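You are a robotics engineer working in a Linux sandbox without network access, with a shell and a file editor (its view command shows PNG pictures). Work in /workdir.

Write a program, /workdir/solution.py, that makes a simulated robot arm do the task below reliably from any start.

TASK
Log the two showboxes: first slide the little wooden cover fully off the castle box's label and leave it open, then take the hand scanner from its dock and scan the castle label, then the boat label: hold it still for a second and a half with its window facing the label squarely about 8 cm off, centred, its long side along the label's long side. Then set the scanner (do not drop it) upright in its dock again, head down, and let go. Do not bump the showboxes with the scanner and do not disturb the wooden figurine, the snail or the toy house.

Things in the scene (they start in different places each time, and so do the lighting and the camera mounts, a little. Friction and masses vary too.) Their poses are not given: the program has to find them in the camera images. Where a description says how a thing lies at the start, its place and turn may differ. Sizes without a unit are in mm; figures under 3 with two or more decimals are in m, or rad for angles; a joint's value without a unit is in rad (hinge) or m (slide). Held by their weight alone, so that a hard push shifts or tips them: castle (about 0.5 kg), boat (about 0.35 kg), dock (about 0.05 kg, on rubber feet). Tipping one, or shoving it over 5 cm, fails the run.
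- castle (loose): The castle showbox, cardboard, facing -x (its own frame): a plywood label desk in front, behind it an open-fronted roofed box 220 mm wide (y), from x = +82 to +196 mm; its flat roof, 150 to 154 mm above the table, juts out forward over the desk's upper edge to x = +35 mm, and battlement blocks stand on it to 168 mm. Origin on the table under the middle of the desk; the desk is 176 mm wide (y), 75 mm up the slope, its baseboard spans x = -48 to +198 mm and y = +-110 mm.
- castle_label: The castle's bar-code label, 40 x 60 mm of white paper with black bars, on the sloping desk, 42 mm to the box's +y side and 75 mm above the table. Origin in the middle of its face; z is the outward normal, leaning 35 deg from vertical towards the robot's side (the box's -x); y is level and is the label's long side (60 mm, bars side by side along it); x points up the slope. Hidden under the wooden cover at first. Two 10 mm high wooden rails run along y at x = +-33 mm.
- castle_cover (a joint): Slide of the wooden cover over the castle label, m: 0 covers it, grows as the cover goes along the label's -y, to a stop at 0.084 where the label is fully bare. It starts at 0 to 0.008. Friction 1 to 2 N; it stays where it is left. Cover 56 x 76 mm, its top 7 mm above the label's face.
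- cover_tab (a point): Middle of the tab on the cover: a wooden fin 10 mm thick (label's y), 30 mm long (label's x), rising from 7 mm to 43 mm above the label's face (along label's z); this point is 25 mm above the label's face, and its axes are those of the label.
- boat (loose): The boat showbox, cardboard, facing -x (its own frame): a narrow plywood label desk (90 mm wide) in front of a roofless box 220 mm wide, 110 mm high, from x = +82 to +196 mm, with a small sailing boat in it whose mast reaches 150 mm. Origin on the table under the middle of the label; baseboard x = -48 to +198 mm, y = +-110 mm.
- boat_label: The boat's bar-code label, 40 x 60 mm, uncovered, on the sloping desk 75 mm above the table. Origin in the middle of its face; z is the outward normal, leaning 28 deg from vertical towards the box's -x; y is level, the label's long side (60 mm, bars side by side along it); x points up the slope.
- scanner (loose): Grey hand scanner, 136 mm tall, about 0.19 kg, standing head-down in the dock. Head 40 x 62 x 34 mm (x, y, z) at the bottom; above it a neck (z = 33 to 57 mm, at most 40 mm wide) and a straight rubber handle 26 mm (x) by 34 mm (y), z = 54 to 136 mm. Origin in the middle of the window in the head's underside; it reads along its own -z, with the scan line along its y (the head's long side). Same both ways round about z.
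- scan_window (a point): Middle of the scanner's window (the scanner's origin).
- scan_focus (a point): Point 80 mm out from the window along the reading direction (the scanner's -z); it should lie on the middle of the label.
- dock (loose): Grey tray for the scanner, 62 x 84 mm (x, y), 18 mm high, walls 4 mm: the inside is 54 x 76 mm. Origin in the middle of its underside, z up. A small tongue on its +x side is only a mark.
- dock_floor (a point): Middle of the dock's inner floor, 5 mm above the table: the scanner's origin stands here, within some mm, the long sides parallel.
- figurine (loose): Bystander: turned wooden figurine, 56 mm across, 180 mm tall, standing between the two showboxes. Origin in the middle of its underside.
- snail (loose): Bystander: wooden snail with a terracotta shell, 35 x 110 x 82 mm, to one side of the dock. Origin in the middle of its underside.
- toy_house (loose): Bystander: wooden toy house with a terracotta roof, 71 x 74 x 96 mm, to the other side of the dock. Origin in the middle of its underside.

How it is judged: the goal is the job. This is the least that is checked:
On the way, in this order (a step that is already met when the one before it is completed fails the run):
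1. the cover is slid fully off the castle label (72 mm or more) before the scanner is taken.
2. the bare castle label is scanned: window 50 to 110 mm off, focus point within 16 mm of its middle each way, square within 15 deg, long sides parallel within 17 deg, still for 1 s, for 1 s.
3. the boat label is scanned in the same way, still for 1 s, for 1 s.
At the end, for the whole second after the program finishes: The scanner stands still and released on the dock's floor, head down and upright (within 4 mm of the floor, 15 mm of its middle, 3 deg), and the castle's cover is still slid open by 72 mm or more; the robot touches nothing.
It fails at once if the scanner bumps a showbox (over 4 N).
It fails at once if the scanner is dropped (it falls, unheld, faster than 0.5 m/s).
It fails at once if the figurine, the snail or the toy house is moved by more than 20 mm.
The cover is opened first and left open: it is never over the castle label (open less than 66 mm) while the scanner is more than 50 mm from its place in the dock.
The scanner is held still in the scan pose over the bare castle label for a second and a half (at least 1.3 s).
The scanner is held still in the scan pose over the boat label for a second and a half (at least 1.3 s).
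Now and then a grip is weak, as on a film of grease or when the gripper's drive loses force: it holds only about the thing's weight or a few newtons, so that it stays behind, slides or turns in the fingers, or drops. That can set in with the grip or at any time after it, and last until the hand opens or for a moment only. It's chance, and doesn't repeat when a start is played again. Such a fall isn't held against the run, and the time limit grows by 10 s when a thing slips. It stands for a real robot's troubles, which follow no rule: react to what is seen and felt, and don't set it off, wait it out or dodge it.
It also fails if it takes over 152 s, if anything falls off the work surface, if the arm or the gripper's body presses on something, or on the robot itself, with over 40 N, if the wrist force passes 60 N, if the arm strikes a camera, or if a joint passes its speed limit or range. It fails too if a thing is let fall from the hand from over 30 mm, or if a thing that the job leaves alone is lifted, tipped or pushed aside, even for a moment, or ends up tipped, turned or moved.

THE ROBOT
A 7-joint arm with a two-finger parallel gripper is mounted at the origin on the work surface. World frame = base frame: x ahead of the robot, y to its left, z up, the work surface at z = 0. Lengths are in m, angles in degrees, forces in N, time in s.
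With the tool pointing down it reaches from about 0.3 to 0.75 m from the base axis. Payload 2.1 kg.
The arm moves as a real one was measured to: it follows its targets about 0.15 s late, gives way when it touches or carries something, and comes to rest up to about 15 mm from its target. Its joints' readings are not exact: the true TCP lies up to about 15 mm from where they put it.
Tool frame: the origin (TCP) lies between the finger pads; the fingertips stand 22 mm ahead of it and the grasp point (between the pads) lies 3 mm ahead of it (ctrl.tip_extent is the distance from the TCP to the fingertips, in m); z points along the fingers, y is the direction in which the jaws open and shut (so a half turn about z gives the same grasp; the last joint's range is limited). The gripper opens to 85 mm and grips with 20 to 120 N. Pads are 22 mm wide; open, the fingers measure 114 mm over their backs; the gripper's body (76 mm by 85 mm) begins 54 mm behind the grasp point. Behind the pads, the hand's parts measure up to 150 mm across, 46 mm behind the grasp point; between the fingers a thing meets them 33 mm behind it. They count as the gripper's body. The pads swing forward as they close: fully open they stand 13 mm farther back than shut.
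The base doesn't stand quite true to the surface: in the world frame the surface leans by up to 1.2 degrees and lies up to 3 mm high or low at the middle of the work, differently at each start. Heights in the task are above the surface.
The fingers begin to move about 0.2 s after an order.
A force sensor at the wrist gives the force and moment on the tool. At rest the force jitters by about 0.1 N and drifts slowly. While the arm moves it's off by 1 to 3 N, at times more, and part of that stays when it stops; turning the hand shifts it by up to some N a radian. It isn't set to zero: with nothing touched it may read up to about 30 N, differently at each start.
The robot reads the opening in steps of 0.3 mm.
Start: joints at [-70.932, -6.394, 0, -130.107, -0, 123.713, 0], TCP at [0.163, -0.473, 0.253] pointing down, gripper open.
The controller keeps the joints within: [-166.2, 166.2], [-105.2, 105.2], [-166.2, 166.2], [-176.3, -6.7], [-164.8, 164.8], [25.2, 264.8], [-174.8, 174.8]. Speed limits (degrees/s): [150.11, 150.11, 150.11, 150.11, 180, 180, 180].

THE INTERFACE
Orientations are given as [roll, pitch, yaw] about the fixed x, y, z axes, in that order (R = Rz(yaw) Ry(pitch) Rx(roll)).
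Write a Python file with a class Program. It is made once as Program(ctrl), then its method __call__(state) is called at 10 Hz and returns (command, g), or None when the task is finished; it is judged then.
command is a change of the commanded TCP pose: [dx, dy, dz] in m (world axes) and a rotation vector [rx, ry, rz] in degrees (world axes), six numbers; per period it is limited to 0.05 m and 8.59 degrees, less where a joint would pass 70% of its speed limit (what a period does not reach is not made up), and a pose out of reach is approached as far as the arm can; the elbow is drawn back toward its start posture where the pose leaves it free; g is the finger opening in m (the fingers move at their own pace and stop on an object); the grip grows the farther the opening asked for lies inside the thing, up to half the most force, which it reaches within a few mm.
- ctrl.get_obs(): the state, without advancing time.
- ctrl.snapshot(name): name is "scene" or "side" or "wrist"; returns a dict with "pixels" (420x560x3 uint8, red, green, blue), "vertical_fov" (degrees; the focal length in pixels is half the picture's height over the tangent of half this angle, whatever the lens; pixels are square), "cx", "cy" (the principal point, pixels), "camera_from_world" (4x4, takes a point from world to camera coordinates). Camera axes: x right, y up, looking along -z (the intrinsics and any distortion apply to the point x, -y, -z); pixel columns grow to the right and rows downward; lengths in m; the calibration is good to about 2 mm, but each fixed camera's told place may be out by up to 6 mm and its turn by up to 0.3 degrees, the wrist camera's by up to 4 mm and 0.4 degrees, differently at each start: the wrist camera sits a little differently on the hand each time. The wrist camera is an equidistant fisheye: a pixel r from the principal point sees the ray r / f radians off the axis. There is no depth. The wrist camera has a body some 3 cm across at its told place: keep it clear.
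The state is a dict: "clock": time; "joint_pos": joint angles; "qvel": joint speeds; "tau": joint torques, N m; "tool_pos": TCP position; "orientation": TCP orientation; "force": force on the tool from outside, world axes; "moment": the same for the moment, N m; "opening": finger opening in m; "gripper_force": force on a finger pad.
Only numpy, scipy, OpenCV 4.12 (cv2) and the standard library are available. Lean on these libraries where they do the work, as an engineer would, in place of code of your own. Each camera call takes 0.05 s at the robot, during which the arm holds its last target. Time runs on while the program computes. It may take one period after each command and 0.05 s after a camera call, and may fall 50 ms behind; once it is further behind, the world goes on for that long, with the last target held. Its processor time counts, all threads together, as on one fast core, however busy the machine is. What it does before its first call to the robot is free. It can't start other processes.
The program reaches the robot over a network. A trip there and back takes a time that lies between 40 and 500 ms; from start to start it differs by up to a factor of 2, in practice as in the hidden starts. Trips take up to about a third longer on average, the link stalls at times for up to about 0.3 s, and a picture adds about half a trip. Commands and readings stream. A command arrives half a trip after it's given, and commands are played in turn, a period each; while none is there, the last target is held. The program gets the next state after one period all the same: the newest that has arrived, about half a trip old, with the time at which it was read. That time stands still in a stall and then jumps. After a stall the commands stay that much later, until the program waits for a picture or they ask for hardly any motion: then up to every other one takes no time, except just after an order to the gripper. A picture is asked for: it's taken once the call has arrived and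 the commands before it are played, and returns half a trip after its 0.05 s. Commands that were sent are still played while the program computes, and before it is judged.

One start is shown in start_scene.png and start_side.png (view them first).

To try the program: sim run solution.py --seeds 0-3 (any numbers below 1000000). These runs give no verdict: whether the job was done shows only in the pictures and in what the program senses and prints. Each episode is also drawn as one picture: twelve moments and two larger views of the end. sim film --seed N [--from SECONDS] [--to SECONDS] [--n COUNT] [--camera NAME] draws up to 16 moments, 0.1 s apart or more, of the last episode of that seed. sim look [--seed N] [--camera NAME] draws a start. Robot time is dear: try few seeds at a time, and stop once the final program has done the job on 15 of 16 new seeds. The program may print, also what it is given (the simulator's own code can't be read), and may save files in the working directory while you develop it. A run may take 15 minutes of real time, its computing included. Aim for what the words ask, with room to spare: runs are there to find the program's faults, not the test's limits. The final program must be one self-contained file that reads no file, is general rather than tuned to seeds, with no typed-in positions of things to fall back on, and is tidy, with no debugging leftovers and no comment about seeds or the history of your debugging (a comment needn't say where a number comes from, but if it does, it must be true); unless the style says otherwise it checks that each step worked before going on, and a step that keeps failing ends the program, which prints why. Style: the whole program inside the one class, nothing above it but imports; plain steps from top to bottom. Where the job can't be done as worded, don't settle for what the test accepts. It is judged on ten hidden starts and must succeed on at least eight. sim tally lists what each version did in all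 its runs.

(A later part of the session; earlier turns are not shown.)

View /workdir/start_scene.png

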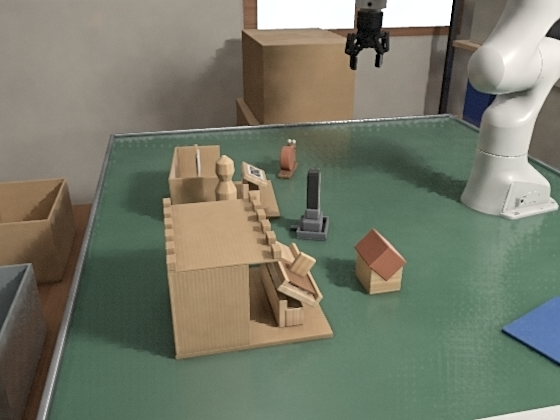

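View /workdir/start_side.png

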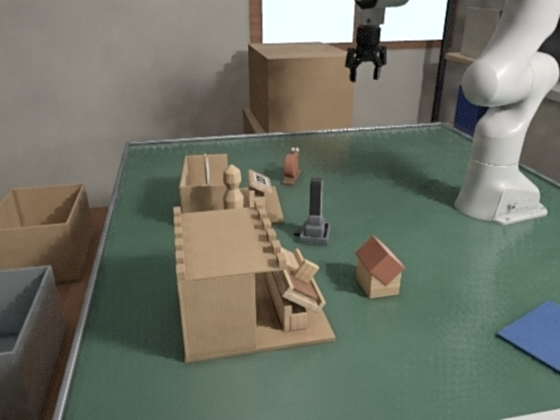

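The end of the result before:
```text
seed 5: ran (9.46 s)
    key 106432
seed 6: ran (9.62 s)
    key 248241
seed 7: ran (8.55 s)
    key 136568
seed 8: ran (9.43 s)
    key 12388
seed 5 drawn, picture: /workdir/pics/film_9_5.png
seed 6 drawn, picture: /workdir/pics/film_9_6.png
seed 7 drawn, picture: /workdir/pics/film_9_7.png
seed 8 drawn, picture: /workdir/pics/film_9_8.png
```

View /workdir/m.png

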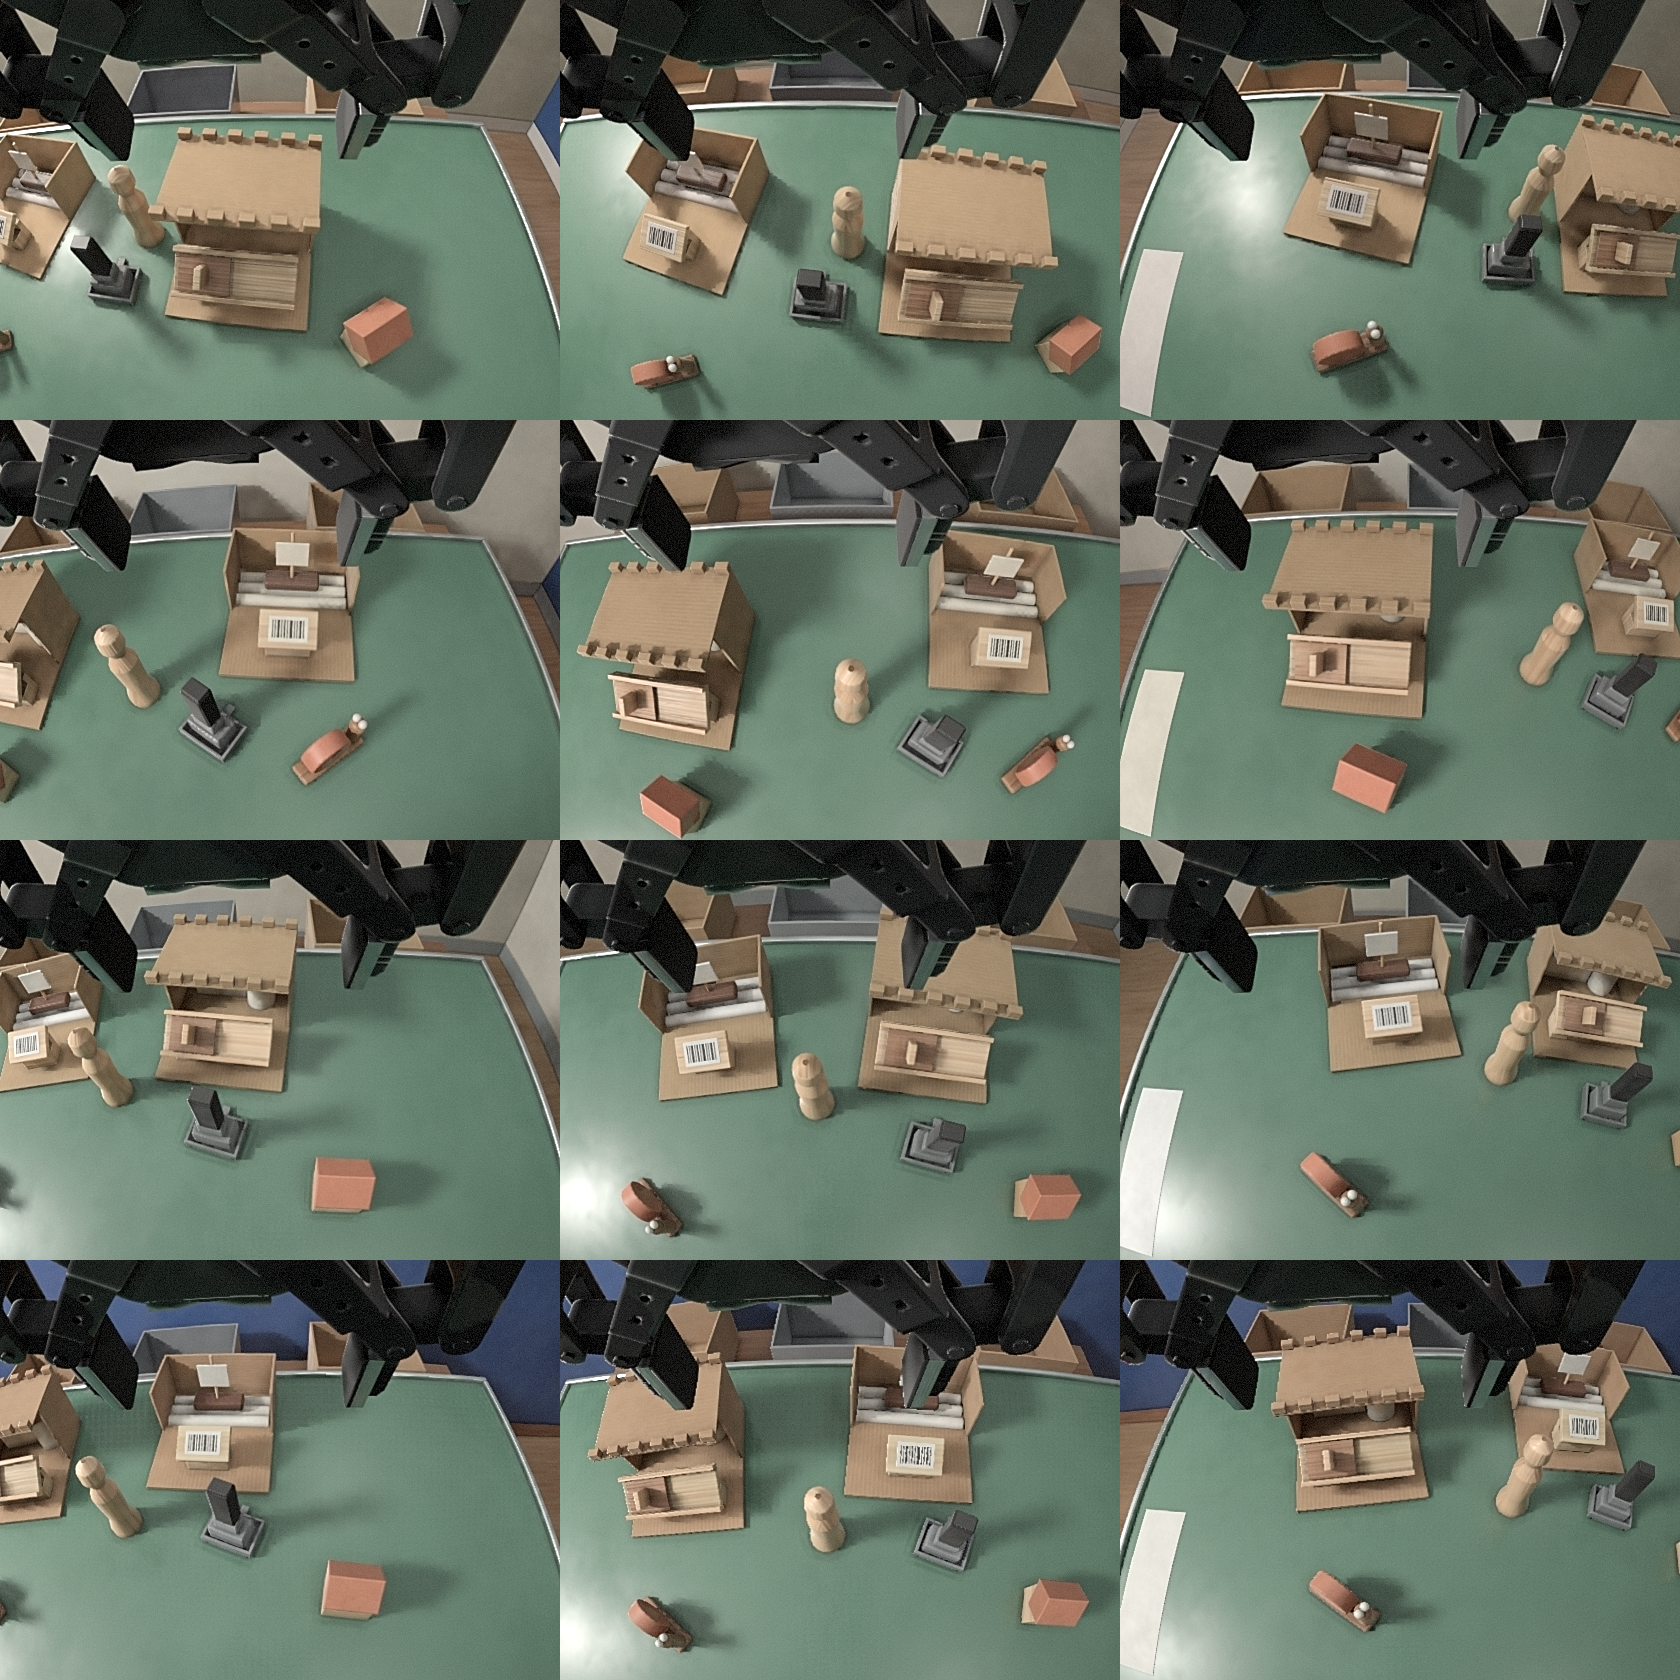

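```bash
cd /workdir; cat > per.py <<'E'
import cv2
import numpy as np
from scipy import ndimage
from scipy.optimize import differential_evolution
from scipy.spatial.transform import Rotation

class Program:
    def __init__(self, ctrl):
        self.ctrl = ctrl
        block, pose = self.block, self.pose
        self.castle_label = pose((0, .042, .075), (0, -35, 0))
        self.boat_label = pose((0, 0, .075), (0, -28, 0))
        baseboard = block((-48, 198), 110, (0, 4))
        self.castle_shape = [
            baseboard,
            block((82, 196), (106, 110), (4, 150)), block((82, 196), (-110, -106), (4, 150)),
            block((192, 196), 110, (4, 150)), block((35, 196), 110, (150, 154)),
            block(37.5, (-130, 46), (-8, 0), self.castle_label),
            block((30, 36), (-130, 46), (0, 10), self.castle_label),
            block((-36, -30), (-130, 46), (0, 10), self.castle_label)]
        self.cover_shape = [block(28, 38, (1, 7)), block(15, 5, (7, 43))]
        self.boat_shape = [
            baseboard,
            block((82, 196), (106, 110), (4, 110)), block((82, 196), (-110, -106), (4, 110)),
            block((192, 196), 110, (4, 110)),
            block(30, 45, (-8, -.5), self.boat_label), block(20, 30, (-.5, 0), self.boat_label)]
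        self.scanner_shape = [block(20, 31, (0, 34)), block(15, 20, (34, 57)), block(13, 17, (57, 136))]
        self.dock_shape = [block((27, 31), 42, (0, 18)), block((-31, -27), 42, (0, 18)),
                           block(31, (38, 42), (0, 18)), block(31, (-42, -38), (0, 18)), block(27, 38, (0, 5))]

    @staticmethod
    def pose(place=(0, 0, 0), turn=(0, 0, 0)):
        frame = np.eye(4)
        frame[:3, :3] = Rotation.from_rotvec(turn, degrees=True).as_matrix()
        frame[:3, 3] = place
        return frame

    @staticmethod
    def apply(frame, points):
        return points @ frame[:3, :3].T + frame[:3, 3]

    def block(self, x, y, z, frame=np.eye(4)):
        spans = np.array([(-s, s) if np.isscalar(s) else s for s in (x, y, z)]) / 1000
        return frame @ self.pose(spans.mean(1)), np.ptp(spans, axis=1) / 2

    @staticmethod
    def placed(frame, shape):
        return [(frame @ centre, half) for centre, half in shape]

    def hand_shape(self, opening):
        gap = opening * 500
        tip = 22 - 13 * (opening / .085) ** 2
        width = 63 + 12 * opening / .085
        shape = [self.block(38, 43, (-150, -51)), self.block(20, width, (-80, -30)),
                 self.block((-88, -52), (1, 37), (-140, -104)), self.block(50, 50, (-300, -150))]
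        for side in (-1, 1):
            shape += [self.block(11, (side * gap, side * (gap + 14)), (-30, tip)),
                      self.block(20, (side * gap, side * (gap + 36)), (-50, tip - 36))]
        return shape

    @staticmethod
    def project(view, points):
        x, y, z = np.moveaxis(Program.apply(view["camera_from_world"], points) * (1, -1, -1), -1, 0)
        focal = view["pixels"].shape[0] / 2 / np.tan(np.radians(view["vertical_fov"] / 2))
        off_axis = np.hypot(x, y) + 1e-9
        scale = focal * np.arctan2(off_axis, z) / off_axis
        return np.stack([view["cx"] + scale * x, view["cy"] + scale * y], -1).astype(np.float32)

    def sample(self, view, layer, points, outside=0):
        pixels = self.project(view, points)
        return cv2.remap(view[layer], pixels, None, cv2.INTER_LINEAR, borderValue=outside)

    def prepare(self, view, tool, opening):
        colour = cv2.GaussianBlur(view["pixels"].astype(np.float32), (0, 0), .7)
        red, green, blue = cv2.split(cv2.blur(colour, (3, 3)))
        warmth = (red - green) / (red + green + 20)
        view["wood"] = ndimage.binary_fill_holes((warmth > .005) & (red > 1.15 * blue + 4)).astype(np.float32)
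        view["grey"] = ((abs(warmth) < .04) & (abs(green - blue) < .05 * green + 3) & (green < 170)).astype(np.float32)
        tone = np.sqrt(colour + 15)
        du, dv = cv2.Scharr(tone, -1, 1, 0) / 32, cv2.Scharr(tone, -1, 0, 1) / 32
        uu, uv, vv = (du * du).sum(2), (du * dv).sum(2), (dv * dv).sum(2)
        strength = np.sqrt(uu + vv) + 1e-6
        scale = strength * (cv2.GaussianBlur(strength, (0, 0), 2) + .25)
        view["edges"] = np.dstack([(uu - vv) / scale, 2 * uv / scale])
        view["soft_edges"] = cv2.GaussianBlur(view["edges"], (0, 0), 1.5)
        view["eye"] = np.linalg.inv(view["camera_from_world"])[:3, 3]
        view["tool"] = tool
        view["hand"] = [b for i,b in enumerate(self.placed(tool, self.hand_shape(opening))) if i!=2]
        return view

    def hidden(self, eye, points, blocks):
        blocked = np.zeros(len(points), bool)
        for centre, half in blocks:
            local = np.linalg.inv(centre)
            start = self.apply(local, eye)
            ray = self.apply(local, points) - start + 1e-12
            low, high = (1e-4 - half - start) / ray, (half - 1e-4 - start) / ray
            enter, leave = np.minimum(low, high).max(1), np.maximum(low, high).min(1)
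            blocked |= (enter < leave) & (enter < 1) & (leave > 0)
        return blocked

    def outline(self, shape, spacing):
        points, directions = [], []
        for centre, half in shape:
            for axis in range(3):
                count = int(round(2 * half[axis] / spacing))
                along = (2 * np.arange(count) + 1) / max(count, 1) - 1
                unit = np.array(np.meshgrid(along, (-1, 1), (-1, 1))).reshape(3, -1).T
                points.append(self.apply(centre, np.roll(unit, axis, 1) * half))
                directions.append(np.tile(centre[:3, axis], (len(unit), 1)))
        return np.vstack(points), np.vstack(directions)

    def fit(self, views, shape, frame, reach, others=(), spacing=.004, passes=(("soft_edges", 1), ("edges", .25))):
        points, directions = self.outline(shape, spacing)
        free = np.flatnonzero(reach)
        for layer, share in passes:
            seen = []
            for view in views:
                world = self.apply(frame, points)
                pixels = self.project(view, world)
                keep = ~self.hidden(view["eye"], world, [*self.placed(frame, shape), *others, *view["hand"]])
                keep &= ((pixels > 0) & (pixels < view["pixels"].shape[1::-1])).all(1)
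                du, dv = (self.project(view, self.apply(frame, points + .001 * directions)) - pixels)[keep].T
                angle = 2 * np.arctan2(du, -dv)
                if keep.any():
                    seen.append((view, points[keep], np.c_[np.cos(angle), np.sin(angle)]))
            total = sum(len(p) for _, p, _ in seen)
            if total < 10:
                return frame, 0.

            def cost(values):
                steps = np.zeros((values.shape[1], 6))
                steps[:, free] = values.T
                turns = frame[:3, :3] @ Rotation.from_rotvec(steps[:, 3:], degrees=True).as_matrix()
                places = self.apply(frame, steps[:, None, :3] / 1000)
                return -sum((self.sample(view, layer, p @ turns.transpose(0, 2, 1) + places) * n).sum((1, 2))
                            for view, p, n in seen) / total

            best = differential_evolution(cost, [(-share * reach[i], share * reach[i]) for i in free],
                                          popsize=80 // len(free), maxiter=8 * len(free), tol=.002, polish=False,
                                          recombination=.9, vectorized=True, updating="deferred", x0=np.zeros(len(free)), rng=0)
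            step = np.zeros(6)
            step[free] = best.x
            frame = frame @ self.pose(step[:3] / 1000, step[3:])
        return frame, -best.fun

    def rough(self, views):
        cell = .004
        x, y = np.mgrid[.2:1:cell, -.6:.6:cell]
        def hull(layer, height):
            points = np.dstack([x, y, np.full_like(x, height)])
            seen = np.array([self.sample(view, layer, points, np.nan) for view in views])
            return np.where(np.isfinite(seen).sum(0) > 1, np.fmin.reduce(seen), 0).astype(np.float32)
        floor = hull("wood", 0) * 2 - 1
        u, v = np.mgrid[-50:51, -50:51] * cell
        yaws = np.arange(-60, 61, 4)
        match = []
        for yaw in np.radians(yaws):
            along, across = u * np.cos(yaw) + v * np.sin(yaw), abs(v * np.cos(yaw) - u * np.sin(yaw))
            outside = np.maximum(-.048 - along, across - .11)
            board, rim = (along < .15) & (outside < 0), (along < .08) & (outside > 0) & (outside < .025)
            match.append(cv2.filter2D(floor, -1, board / board.sum() - rim / rim.sum()))
        match = np.array(match)
        boxes = []
        free = np.ones_like(x, bool)
        for _ in range(2):
            k, i, j = np.unravel_index(match.argmax(), match.shape)
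            print('box', match.max())
            boxes.append(self.pose((x[i, j], y[i, j], 0), (0, 0, yaws[k])))
            match[:, np.hypot(x - x[i, j], y - y[i, j]) < .2] = -2
            local = self.apply(np.linalg.inv(boxes[-1]), np.dstack([x, y, 0 * x]))
            free &= (local[..., 0] < -.06) | (abs(local[..., 1]) > .125)
        out=[]
        for layer, heights in (("wood", (.01, .05, .09, .13, .16)), ("grey", (.01, .04, .07, .1, .125))):
            column = cv2.GaussianBlur(np.mean([hull(layer, h) for h in heights], 0), (0, 0), 2.5) * free * (x<.8)
            i, j = np.unravel_index(column.argmax(), column.shape)
            print(layer, column.max(), (column*(np.hypot(x - x[i, j], y - y[i, j]) > .06)).max())
            out.append(self.pose((x[i, j], y[i, j], 0)))
        return boxes,*out
E
cat > viz.py <<'E'
import cv2,numpy as np,pickle,time
from scipy.spatial.transform import Rotation as Rot
np.set_printoptions(precision=1,suppress=True,linewidth=160)
def tool(st):
    T=np.eye(4);T[:3,:3]=Rot.from_euler('xyz',st['orientation'],degrees=True).as_matrix();T[:3,3]=st['tool_pos'];return T
def fmt(T): return np.r_[T[:3,3]*1000,Rot.from_matrix(T[:3,:3]).as_euler('xyz',degrees=True)].round(1)
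def draw(P,v,blocks,k=2,sp=.003,hand=True):
    im=cv2.resize(v['pixels'][...,::-1],None,fx=k,fy=k,interpolation=cv2.INTER_CUBIC)
    if blocks:
      p,_=P.outline(blocks,sp);p=p[~P.hidden(v['eye'],p,blocks+(v['hand'] if hand else []))]
      for u in P.project(v,p): cv2.circle(im,tuple(int(round(a)) for a in ((u+.5)*k-.5)),1 if k>1.5 else 0,(255,0,255),-1)
    return im[::-1,::-1].copy()
E
cat > t1.py <<'E'
from viz import *
from per import Program
P=Program(None);rows=[]
for s in range(5,9):
    V=[P.prepare(p,tool(p['st']),.085) for p in pickle.load(open(f'data/sv{s}.pkl','rb'))[0]]
    t=time.process_time()
    B,F,S=P.rough(V);print(time.process_time()-t)
    fits=[[P.fit(V,sh,b,(20,20,20,2,2,6),spacing=.012) for sh in (P.castle_shape,P.boat_shape)] for b in B]
    print([[round(f[1],2) for f in g] for g in fits],time.process_time()-t)
    i=0 if fits[0][0][1]+fits[1][1][1]>fits[1][0][1]+fits[0][1][1] else 1
    C,Bo=fits[i][0][0],fits[1-i][1][0]
    both=P.dock_shape+P.placed(P.pose((0,0,.005)),P.scanner_shape)
    fs=[P.fit(V,both,S@P.pose(turn=(0,0,y)),(12,12,20,0,0,25),spacing=.008) for y in (-45,0,45,90)]
    D=max(fs,key=lambda f:f[1])[0]
    print([round(f[1],2) for f in fs],fmt(C),fmt(Bo),fmt(D),fmt(F),time.process_time()-t)
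    bl=P.placed(C,P.castle_shape)+P.placed(Bo,P.boat_shape)+P.placed(D,both)+[P.block(20,20,(0,180),F)]
    rows.append(np.hstack([draw(P,v,bl+v['hand'],1) for v in V]))
cv2.imwrite('m.png',np.vstack(rows))
E
OMP_NUM_THREADS=1 python3 t1.py
```

View /workdir/m.png

```text
box 1.9270263
box 1.9251281
wood 0.81271845 0.719772
grey 0.7885712 0.029292697
0.17620987
[[np.float64(0.4), np.float64(0.64)], [np.float64(0.59), np.float64(0.37)]] 0.9244860089999999
[np.float64(0.27), np.float64(0.34), np.float64(0.21), np.float64(0.22)] [ 534.7 -189.9    1.1   -0.2   -0.7   -6.8] [624.1 278.9   0.6   2.4  -0.3 -13.4] [540.2  22.8  -4.8   0.    0.  -13.3] [ 444. -364.    0.    0.    0.    0.] 1.485481049
box 1.9201136
box 1.7967551
wood 0.89055824 0.8222363
grey 0.8575334 0.05080883
0.17311764000000007
[[np.float64(0.39), np.float64(0.6)], [np.float64(0.61), np.float64(0.37)]] 1.0145112999999997
[np.float64(0.34), np.float64(0.28), np.float64(0.18), np.float64(0.18)] [547.3 272.2  -4.6  -1.5   0.6  -4. ] [ 641.8 -270.3   20.2   -2.4   -1.8   -5.3] [ 506.1 -150.6    4.8    0.     0.   -41. ] [392. 220.   0.   0.   0.   0.] 1.5977772299999997
box 1.9329852
box 1.4549081
wood 0.87323964 0.8544919
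grey 0.8510261 0.034267705
0.17849031999999987
[[np.float64(0.53), np.float64(0.36)], [np.float64(0.36), np.float64(0.6)]] 0.9000546489999994
[np.float64(0.32), np.float64(0.3), np.float64(0.16), np.float64(0.26)] [ 672.4 -156.5   12.1   -0.4   -2.5   -7.9] [668.3 209.2   7.1  -0.6  -2.4   9.1] [ 528.4 -153.7    3.1    0.     0.   -26. ] [ 428. -316.    0.    0.    0.    0.] 1.4504848589999995
box 1.8417714
box 1.4888886
wood 0.87287915 0.83211505
grey 0.873214 0.06340132
0.17127633999999947
[[np.float64(0.6), np.float64(0.41)], [np.float64(0.31), np.float64(0.59)]] 0.8569132899999996
[np.float64(0.33), np.float64(0.35), np.float64(0.12), np.float64(0.25)] [634.9 266.4  -8.4  -2.1  -1.    7.3] [ 702.5 -131.7    9.3   -1.9   -2.1   -4.2] [ 567.1 -174.8    2.1    0.     0.   -24.8] [ 444. -328.    0.    0.    0.    0.] 1.4305990299999998
```

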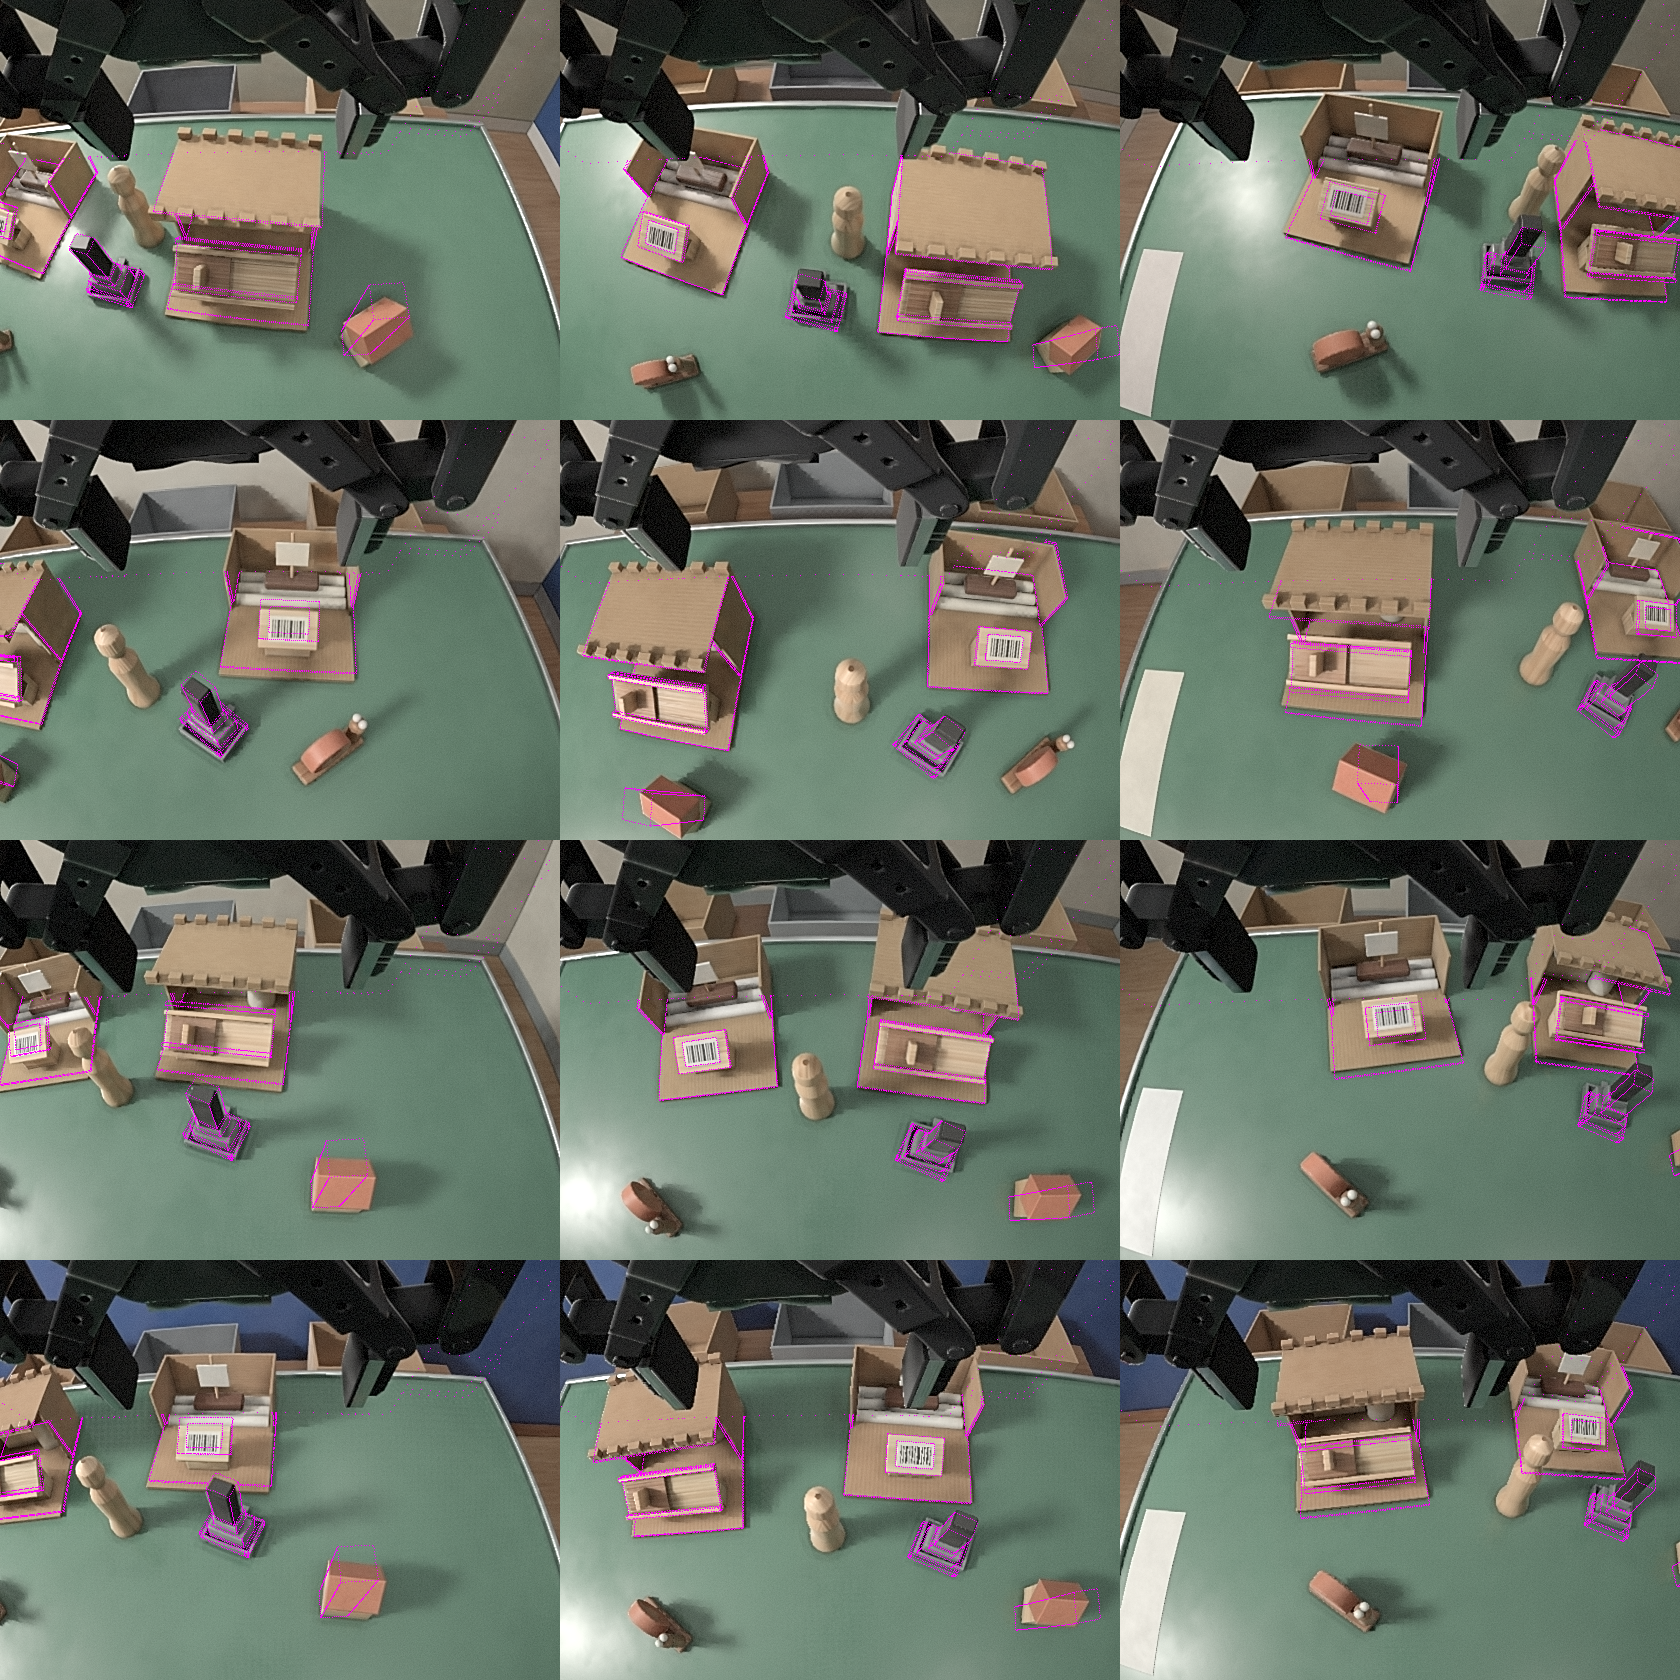

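```bash
cd /workdir; sed -i 's/self.block(20, width, (-80, -30))/self.block(12, width, (-80, -38))/; s/self.block(38, 43, (-150, -51))/self.block(38, 43, (-150, -75))/; s/if i!=2\]/if i not in (2,3)]/' per.py; cat > t2.py <<'E'
from viz import *
from per import Program
P=Program(None);rows=[]
for s in ['sv5','sv6','sv7','sv8','close4']:
    V=[P.prepare(p,tool(p['st']),p['st']['opening']) for p in pickle.load(open(f'data/{s}.pkl','rb'))[0] if p['name']=='wrist']
    for v in V: print('he',fmt(np.linalg.inv(v['camera_from_world']@v['tool'])),abs(v['st']['qvel']).max())
    B,F,S=P.rough(V[:3])
    fits=[[P.fit(V[1:2],sh,b,(20,20,20,2,2,6),spacing=.012) for sh in (P.castle_shape,P.boat_shape)] for b in B]
    i=0 if fits[0][0][1]+fits[1][1][1]>fits[1][0][1]+fits[0][1][1] else 1
    C,Bo=fits[i][0][0],fits[1-i][1][0]
    ims=[]
    for v in V:
        c=P.fit([v],P.castle_shape,C,(20,20,20,2,2,3),spacing=.008);b=P.fit([v],P.boat_shape,Bo,(20,20,20,2,2,3),spacing=.008)
        print(s,fmt(c[0]),round(c[1],2),fmt(b[0]),round(b[1],2))
        ims.append(draw(P,v,P.placed(c[0],P.castle_shape)+P.placed(b[0],P.boat_shape),1.7,.005))
cv2.imwrite('m.png',np.vstack([np.hstack(ims[:2]),np.hstack(ims[2:])]))
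E
OMP_NUM_THREADS=1 python3 t2.py | grep -vE "^(box|wood|grey)"
```

View /workdir/m.png

```text
he [ -70.4   19.7 -121.5  164.2   -0.4  -89.9] 0.35074944026517657
he [ -69.5   20.2 -120.6  164.    -0.1  -90. ] 0.5132042189538126
he [ -68.6   19.8 -121.2  164.1   -0.1  -90. ] 0.5152792724106401
sv5 [ 527.1 -186.5   -5.7   -0.5   -0.6   -6.5] 0.92 [614.4 282.4 -13.2  -1.7   2.2 -13. ] 0.92
sv5 [ 534.4 -190.2    1.6   -0.5   -0.8   -6.7] 0.95 [624.2 278.   -2.   -0.   -0.1 -13.7] 0.97
sv5 [ 544.1 -183.6    8.3   -0.1   -2.1   -6.4] 0.89 [630.4 282.9   7.9  -0.1  -0.5 -13.4] 0.92
he [ -70.4   19.7 -121.5  164.2   -0.4  -89.9] 0.27066127501360165
he [ -69.5   20.2 -120.7  164.    -0.1  -90. ] 0.7052812977858699
he [ -68.5   19.8 -121.1  164.1   -0.1  -90. ] 0.8174867226408905
sv6 [534.8 268.1  -5.9  -2.4   0.7  -3.1] 0.8 [ 633.8 -268.1    4.8   -2.     0.1   -5.2] 0.99
sv6 [546.7 267.4   2.2  -1.5  -0.1  -3.9] 0.9 [ 642.  -272.6   16.7   -2.3   -0.6   -5. ] 1.01
sv6 [554.3 273.3  11.7  -0.9  -1.1  -3.6] 1.1 [ 653.6 -269.5   19.6   -1.9   -1.1   -4.7] 0.82
he [ -70.4   19.6 -121.5  164.2   -0.4  -89.9] 1.0715477771341253
he [ -69.5   20.1 -120.7  164.    -0.1  -90. ] 2.0933161395874134
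he [ -68.6   19.5 -120.8  164.1   -0.1  -90. ] 3.670999372777956
sv7 [ 663.7 -152.7   -0.     0.    -1.8   -7.4] 1.05 [659.4 217.   -5.    0.2  -1.9   9.1] 0.87
sv7 [ 672.9 -157.8   10.8   -0.8   -2.7   -8.1] 1.02 [668.5 209.3   5.2  -0.3  -1.7   9.1] 1.01
sv7 [ 683.7 -150.2   18.5    1.4   -3.8   -6.7] 0.99 [674.8 214.9  18.4  -0.9  -2.2   8.9] 0.99
he [ -70.2   19.5 -121.5  164.1   -0.3  -89.9] 0.26348832961731916
he [ -69.5   20.1 -120.7  164.    -0.1  -90. ] 1.2123687726014722
he [ -68.4   19.8 -121.1  164.1   -0.1  -90. ] 0.38614593406750763
sv8 [627.9 275.5 -17.   -1.9   0.1   6.9] 0.89 [ 695.2 -126.2   -2.2   -0.6   -0.2   -3.6] 0.91
sv8 [633.9 264.9  -4.1  -1.5  -1.2   7.5] 0.96 [ 702.8 -132.5    8.3   -1.8   -1.9   -4.2] 1.12
sv8 [641.2 270.7   6.8  -1.2  -2.6   7.9] 1.11 [ 712.3 -126.8   15.2   -1.9   -2.7   -3.7] 0.98
he [ -70.    19.2 -121.5  164.2   -0.2  -90. ] 0.4605840418838681
he [ -69.8   19.2 -121.5  163.9   -0.2  -90. ] 0.9351401355864223
he [ -69.9   19.2 -121.6  164.    -0.1  -90. ] 0.8251508268183864
he [ -70.    19.2 -121.3  164.1   -0.1  -90. ] 0.6292748972069744
close4 [616.6 206.1 -19.5  -1.8  -1.  -12. ] 0.85 [ 680.6 -131.2    1.    -0.5   -4.2  -12.9] 0.96
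close4 [615.8 187.2   4.2  -0.1  -2.4 -11.8] 1.03 [ 687.2 -137.1    7.3   -0.6   -4.8  -12.9] 0.97
close4 [624.4 195.5  11.6  -0.1  -4.5 -11.7] 1.33 [ 704.1 -138.6    2.    -1.1   -1.8  -13.2] 0.91
close4 [622.4 198.9  10.3   0.1  -4.4 -11.2] 1.1 [ 700.2 -129.2    3.7    0.8   -1.2  -11.3] 0.83
```

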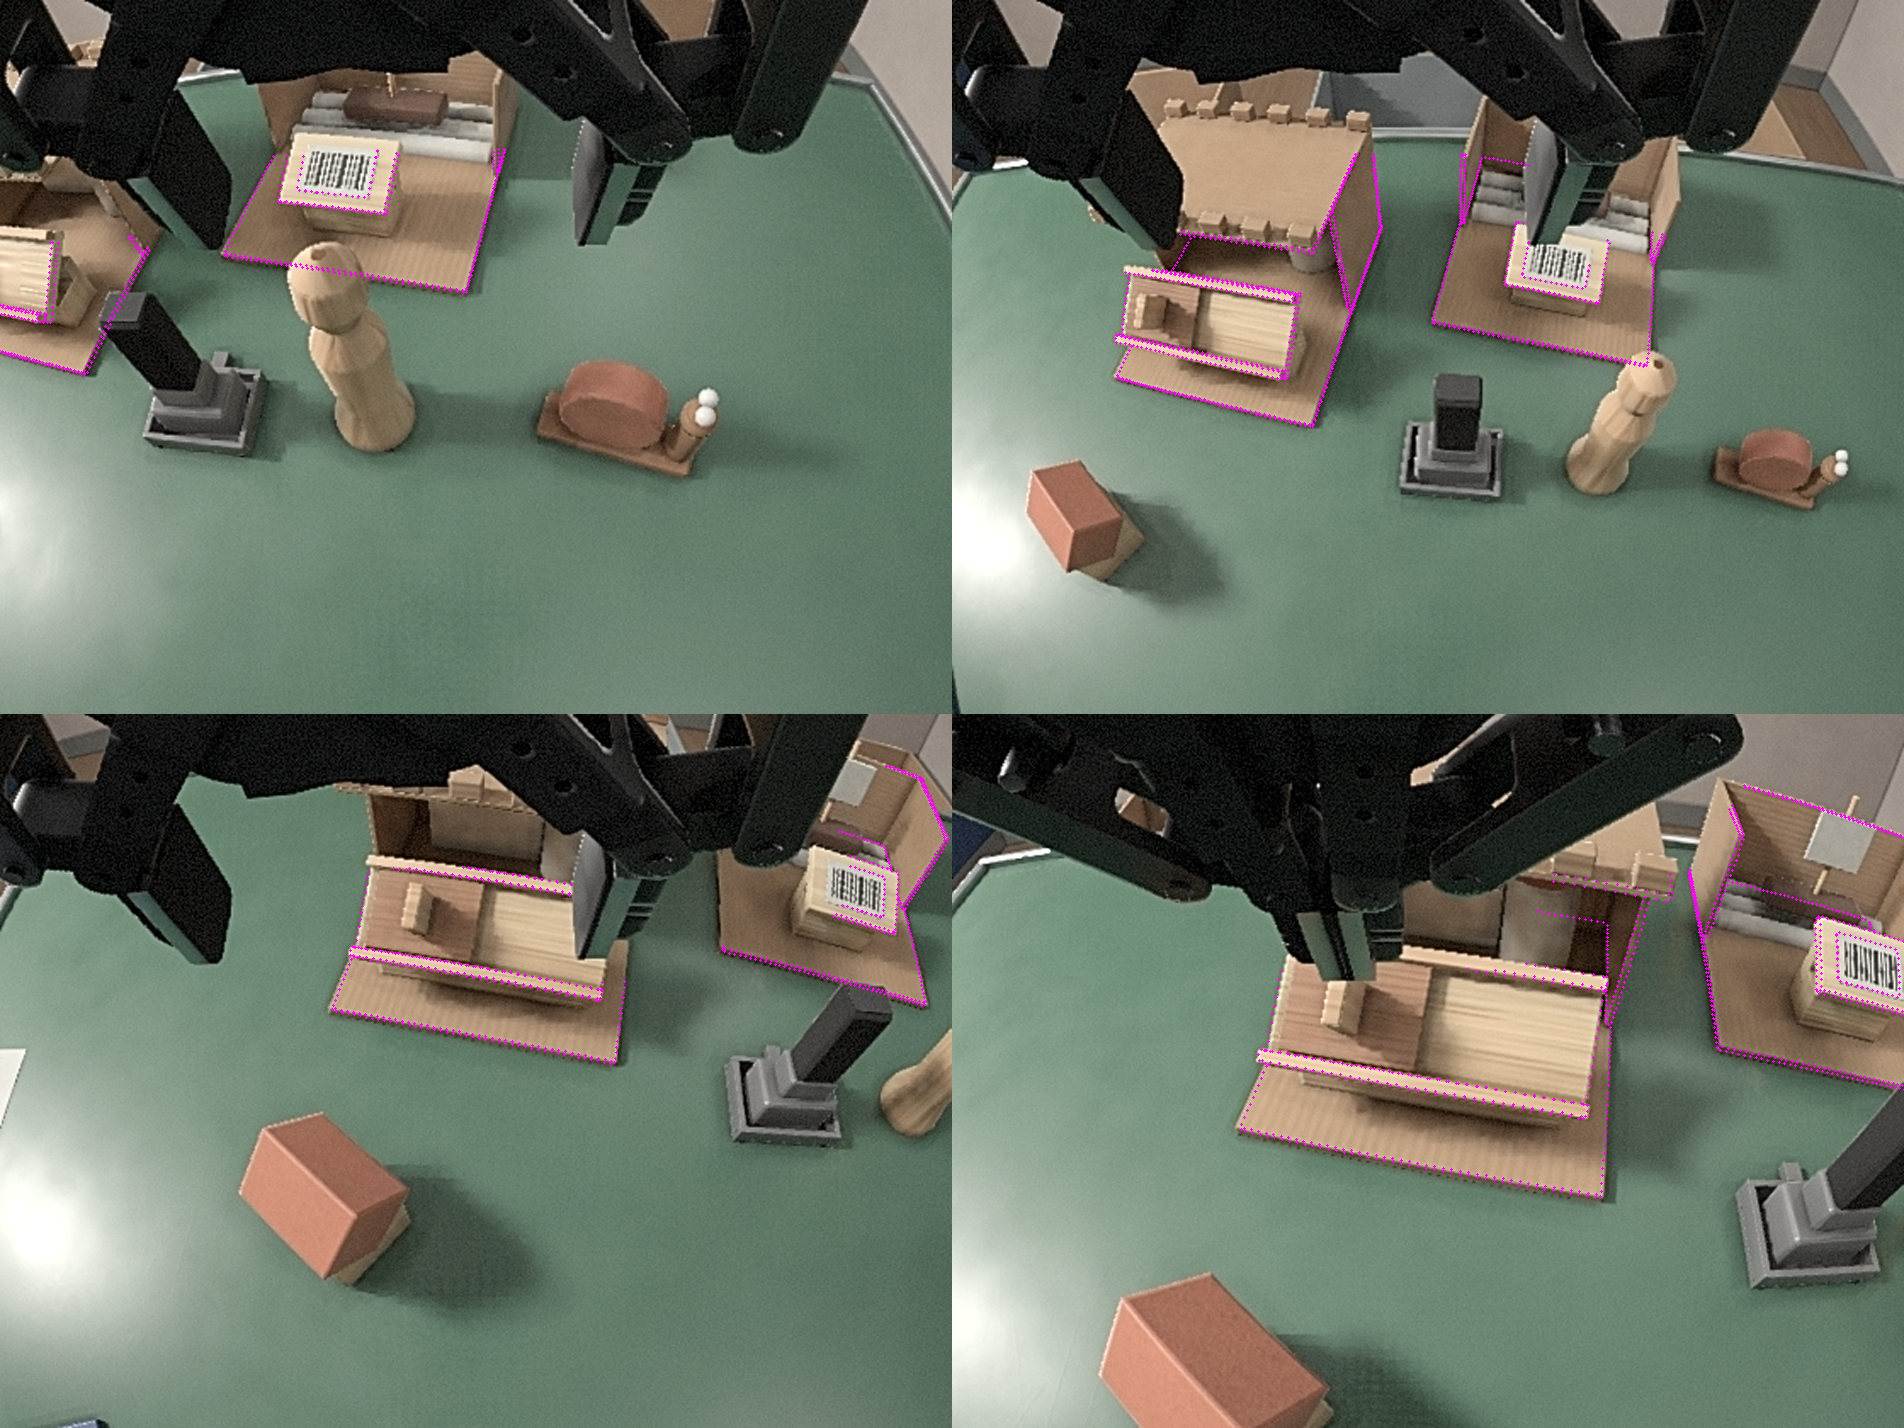

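```bash
cd /workdir; cat > t3.py <<'E'
from viz import *
from per import Program
from scipy.optimize import least_squares
np.set_printoptions(precision=2)
P=Program(None)
DH=[(0,.333,0),(0,0,-90),(0,.316,90),(.0825,0,90),(-.0825,.384,-90),(0,0,90),(.088,0,90)]
LK=[P.pose((a,0,0),(al,0,0))@P.pose((0,0,d)) for a,d,al in DH]
def fk(q):
    T=np.eye(4)
    for L,t in zip(LK,np.radians(q)):
        Z=np.eye(4);Z[:2,:2]=[[np.cos(t),-np.sin(t)],[np.sin(t),np.cos(t)]];T=T@L@Z
    return T
ALL=[]
for s in ['sv5','sv6','sv7','sv8','close4']:
    V=[P.prepare(p,tool(p['st']),p['st']['opening']) for p in pickle.load(open(f'data/{s}.pkl','rb'))[0] if p['name']=='wrist']
    E=np.linalg.inv(fk(V[0]['st']['joint_pos']))@V[0]['tool']
    print(fmt(E),fmt(np.linalg.inv(fk(V[2]['st']['joint_pos']))@V[2]['tool']))
    B,F,S=P.rough(V[:3])
    fits=[[P.fit(V[1:2],sh,b,(20,20,20,2,2,6),spacing=.012) for sh in (P.castle_shape,P.boat_shape)] for b in B]
    i=0 if fits[0][0][1]+fits[1][1][1]>fits[1][0][1]+fits[0][1][1] else 1
    G=fits[i][0][0],fits[1-i][1][0]
    obs=[]
    for v in V:
        for k,sh in enumerate((P.castle_shape,P.boat_shape)):
            c=P.fit([v],sh,G[k],(25,25,25,3,3,3),spacing=.008);c=P.fit([v],sh,c[0],(5,5,5,2,2,2),spacing=.008)
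            bl=P.placed(c[0],sh);p,_=P.outline(sh,.02);w=P.apply(c[0],p);u=P.project(v,w)
            ok=~P.hidden(v['eye'],w,bl+v['hand'])&((u>0)&(u<(560,420))).all(1)
            obs.append((v,k,p[ok],w[ok]))
    def res(x):
        r=[x[:7]/2,x[7:10]/2,x[10:13]/.2,x[13:15]/.7,x[15:16]/2]
        tab=P.pose((.55,0,x[15]/1000),(x[13],x[14],0))@P.pose((-.55,0,0))
        for v,k,p,w in obs:
            q=v['st']['joint_pos'];C=np.linalg.inv(v['camera_from_world'])
            Ct=fk(q+x[:7])@np.linalg.inv(fk(q))@C@P.pose(x[7:10]/1000,x[10:13])
            o=x[16+3*k:19+3*k];a=P.apply(np.linalg.inv(Ct)@tab@P.pose((o[0]/1000,o[1]/1000,0),(0,0,o[2])),p);b=P.apply(v['camera_from_world'],w)
            r.append(((a/np.linalg.norm(a,axis=1)[:,None]-b/np.linalg.norm(b,axis=1)[:,None])*368).ravel()*.5)
        return np.concatenate(r)
    x0=np.r_[np.zeros(16),fmt(G[0])[[0,1,5]],fmt(G[1])[[0,1,5]]]
    r=least_squares(res,x0);x=r.x
    print(s,'rms',2*np.std(res(x0)[16:]),2*np.std(r.fun[16:]),'dq',x[:7],'he',x[7:13],'tab',x[13:16]);print('  sd',np.sqrt(np.diag(np.linalg.inv(r.jac.T@r.jac)))[:16])
    for v in V:
        q=v['st']['joint_pos'];print('   err',fmt(np.linalg.inv(fk(q)@E)@fk(q+x[:7])@E))
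E
OMP_NUM_THREADS=1 python3 t3.py | grep -vE "^(box|wood|grey)"
```

```text
[  0.   -0.  258.4   0.    0.   -0. ] [ -0.   -0.  258.4   0.   -0.   -0. ]
sv5 rms 3.19820743890316 0.34105021877592967 dq [-0.18  0.04 -0.17 -0.59  1.77  0.18 -0.54] he [-0.5  -2.37  2.16 -0.17  0.28  0.07] tab [ 0.77 -0.44 -1.39]
  sd [2.   0.3  0.17 0.47 0.15 0.37 0.33 1.99 1.81 1.12 0.16 0.15 0.2  0.12 0.28 1.82]
   err [-0.6 -2.8  4.2  1.5  0.6  0.7]
   err [-1.3 -3.5  4.8  1.7 -0.3  0.3]
   err [-3.4 -1.8  4.9  1.3 -1.   0.5]
[  0.   -0.  258.4   0.    0.   -0. ] [ -0.   -0.  258.4   0.   -0.   -0. ]
sv6 rms 3.870217031395305 0.2523598862540622 dq [ 0.01  0.95  0.01  0.17  1.6  -0.32 -0.23] he [-0.39 -0.94 -1.64 -0.22  0.09  0.02] tab [0.06 0.48 1.45]
  sd [2.   0.3  0.18 0.49 0.13 0.39 0.32 1.99 1.82 1.22 0.16 0.16 0.2  0.12 0.28 1.8 ]
   err [ 2.1 -4.1  7.   1.8 -0.   0.6]
   err [ 0.8 -6.   7.4  1.9 -0.9  0.1]
   err [-3.  -5.5  6.4  1.3 -1.7  0.3]
[  0.   -0.  258.4   0.    0.   -0. ] [ -0.   -0.  258.4   0.   -0.   -0. ]
sv7 rms 3.8123759199257394 0.48067236765715216 dq [ 0.58 -0.42  0.62 -0.17  1.49 -0.07  0.47] he [-0.2   1.74  1.86  0.36 -0.34 -0.09] tab [ 1.31 -2.45  2.65]
  sd [1.98 0.31 0.2  0.52 0.15 0.41 0.36 1.99 1.85 1.22 0.17 0.17 0.2  0.15 0.28 1.84]
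   err [  6.2 -14.   -0.3   1.1   0.8  -0.1]
   err [ -0.9 -17.5  -1.6   1.4   0.2  -0.4]
   err [ -7.5 -13.   -2.1   1.2  -0.3  -0.1]
[  0.   -0.  258.4   0.    0.   -0. ] [ -0.   -0.  258.4   0.   -0.   -0. ]
sv8 rms 3.208232738847041 0.23693444267808114 dq [ 0.    0.17  0.29 -0.01  1.98 -0.18 -0.94] he [-0.27 -0.47  1.93  0.04  0.22  0.07] tab [ 0.18 -1.2   0.07]
  sd [2.   0.34 0.21 0.57 0.13 0.45 0.35 1.99 1.86 1.3  0.17 0.17 0.2  0.14 0.29 1.85]
   err [ 4.1 -7.9  2.2  1.6  0.7 -0.3]
   err [  0.1 -10.7   1.9   2.   -0.2  -0.8]
   err [-4.6 -8.3  1.7  1.6 -1.  -0.5]
[  0.   -0.  258.4   0.    0.   -0. ] [ -0.   -0.  258.4   0.   -0.   -0. ]
close4 rms 5.462031955530498 0.8725532176897327 dq [ 0.    1.83 -1.12  1.2   0.52 -0.9   1.14] he [-0.49 -4.84  2.32 -0.23  0.66  0.15] tab [ 0.47 -0.8   0.  ]
  sd [2.   0.24 0.25 0.2  0.16 0.15 0.28 2.   1.76 1.32 0.15 0.13 0.19 0.14 0.25 1.64]
   err [-1.5  6.9  5.4  1.3 -0.7  2.6]
   err [ 2.6  4.6  3.3  1.3 -1.3  2.3]
   err [ 3.6  3.6  6.   0.3 -1.8  2.5]
   err [ 2.2  8.3 10.4 -0.5 -1.6  2.7]
```

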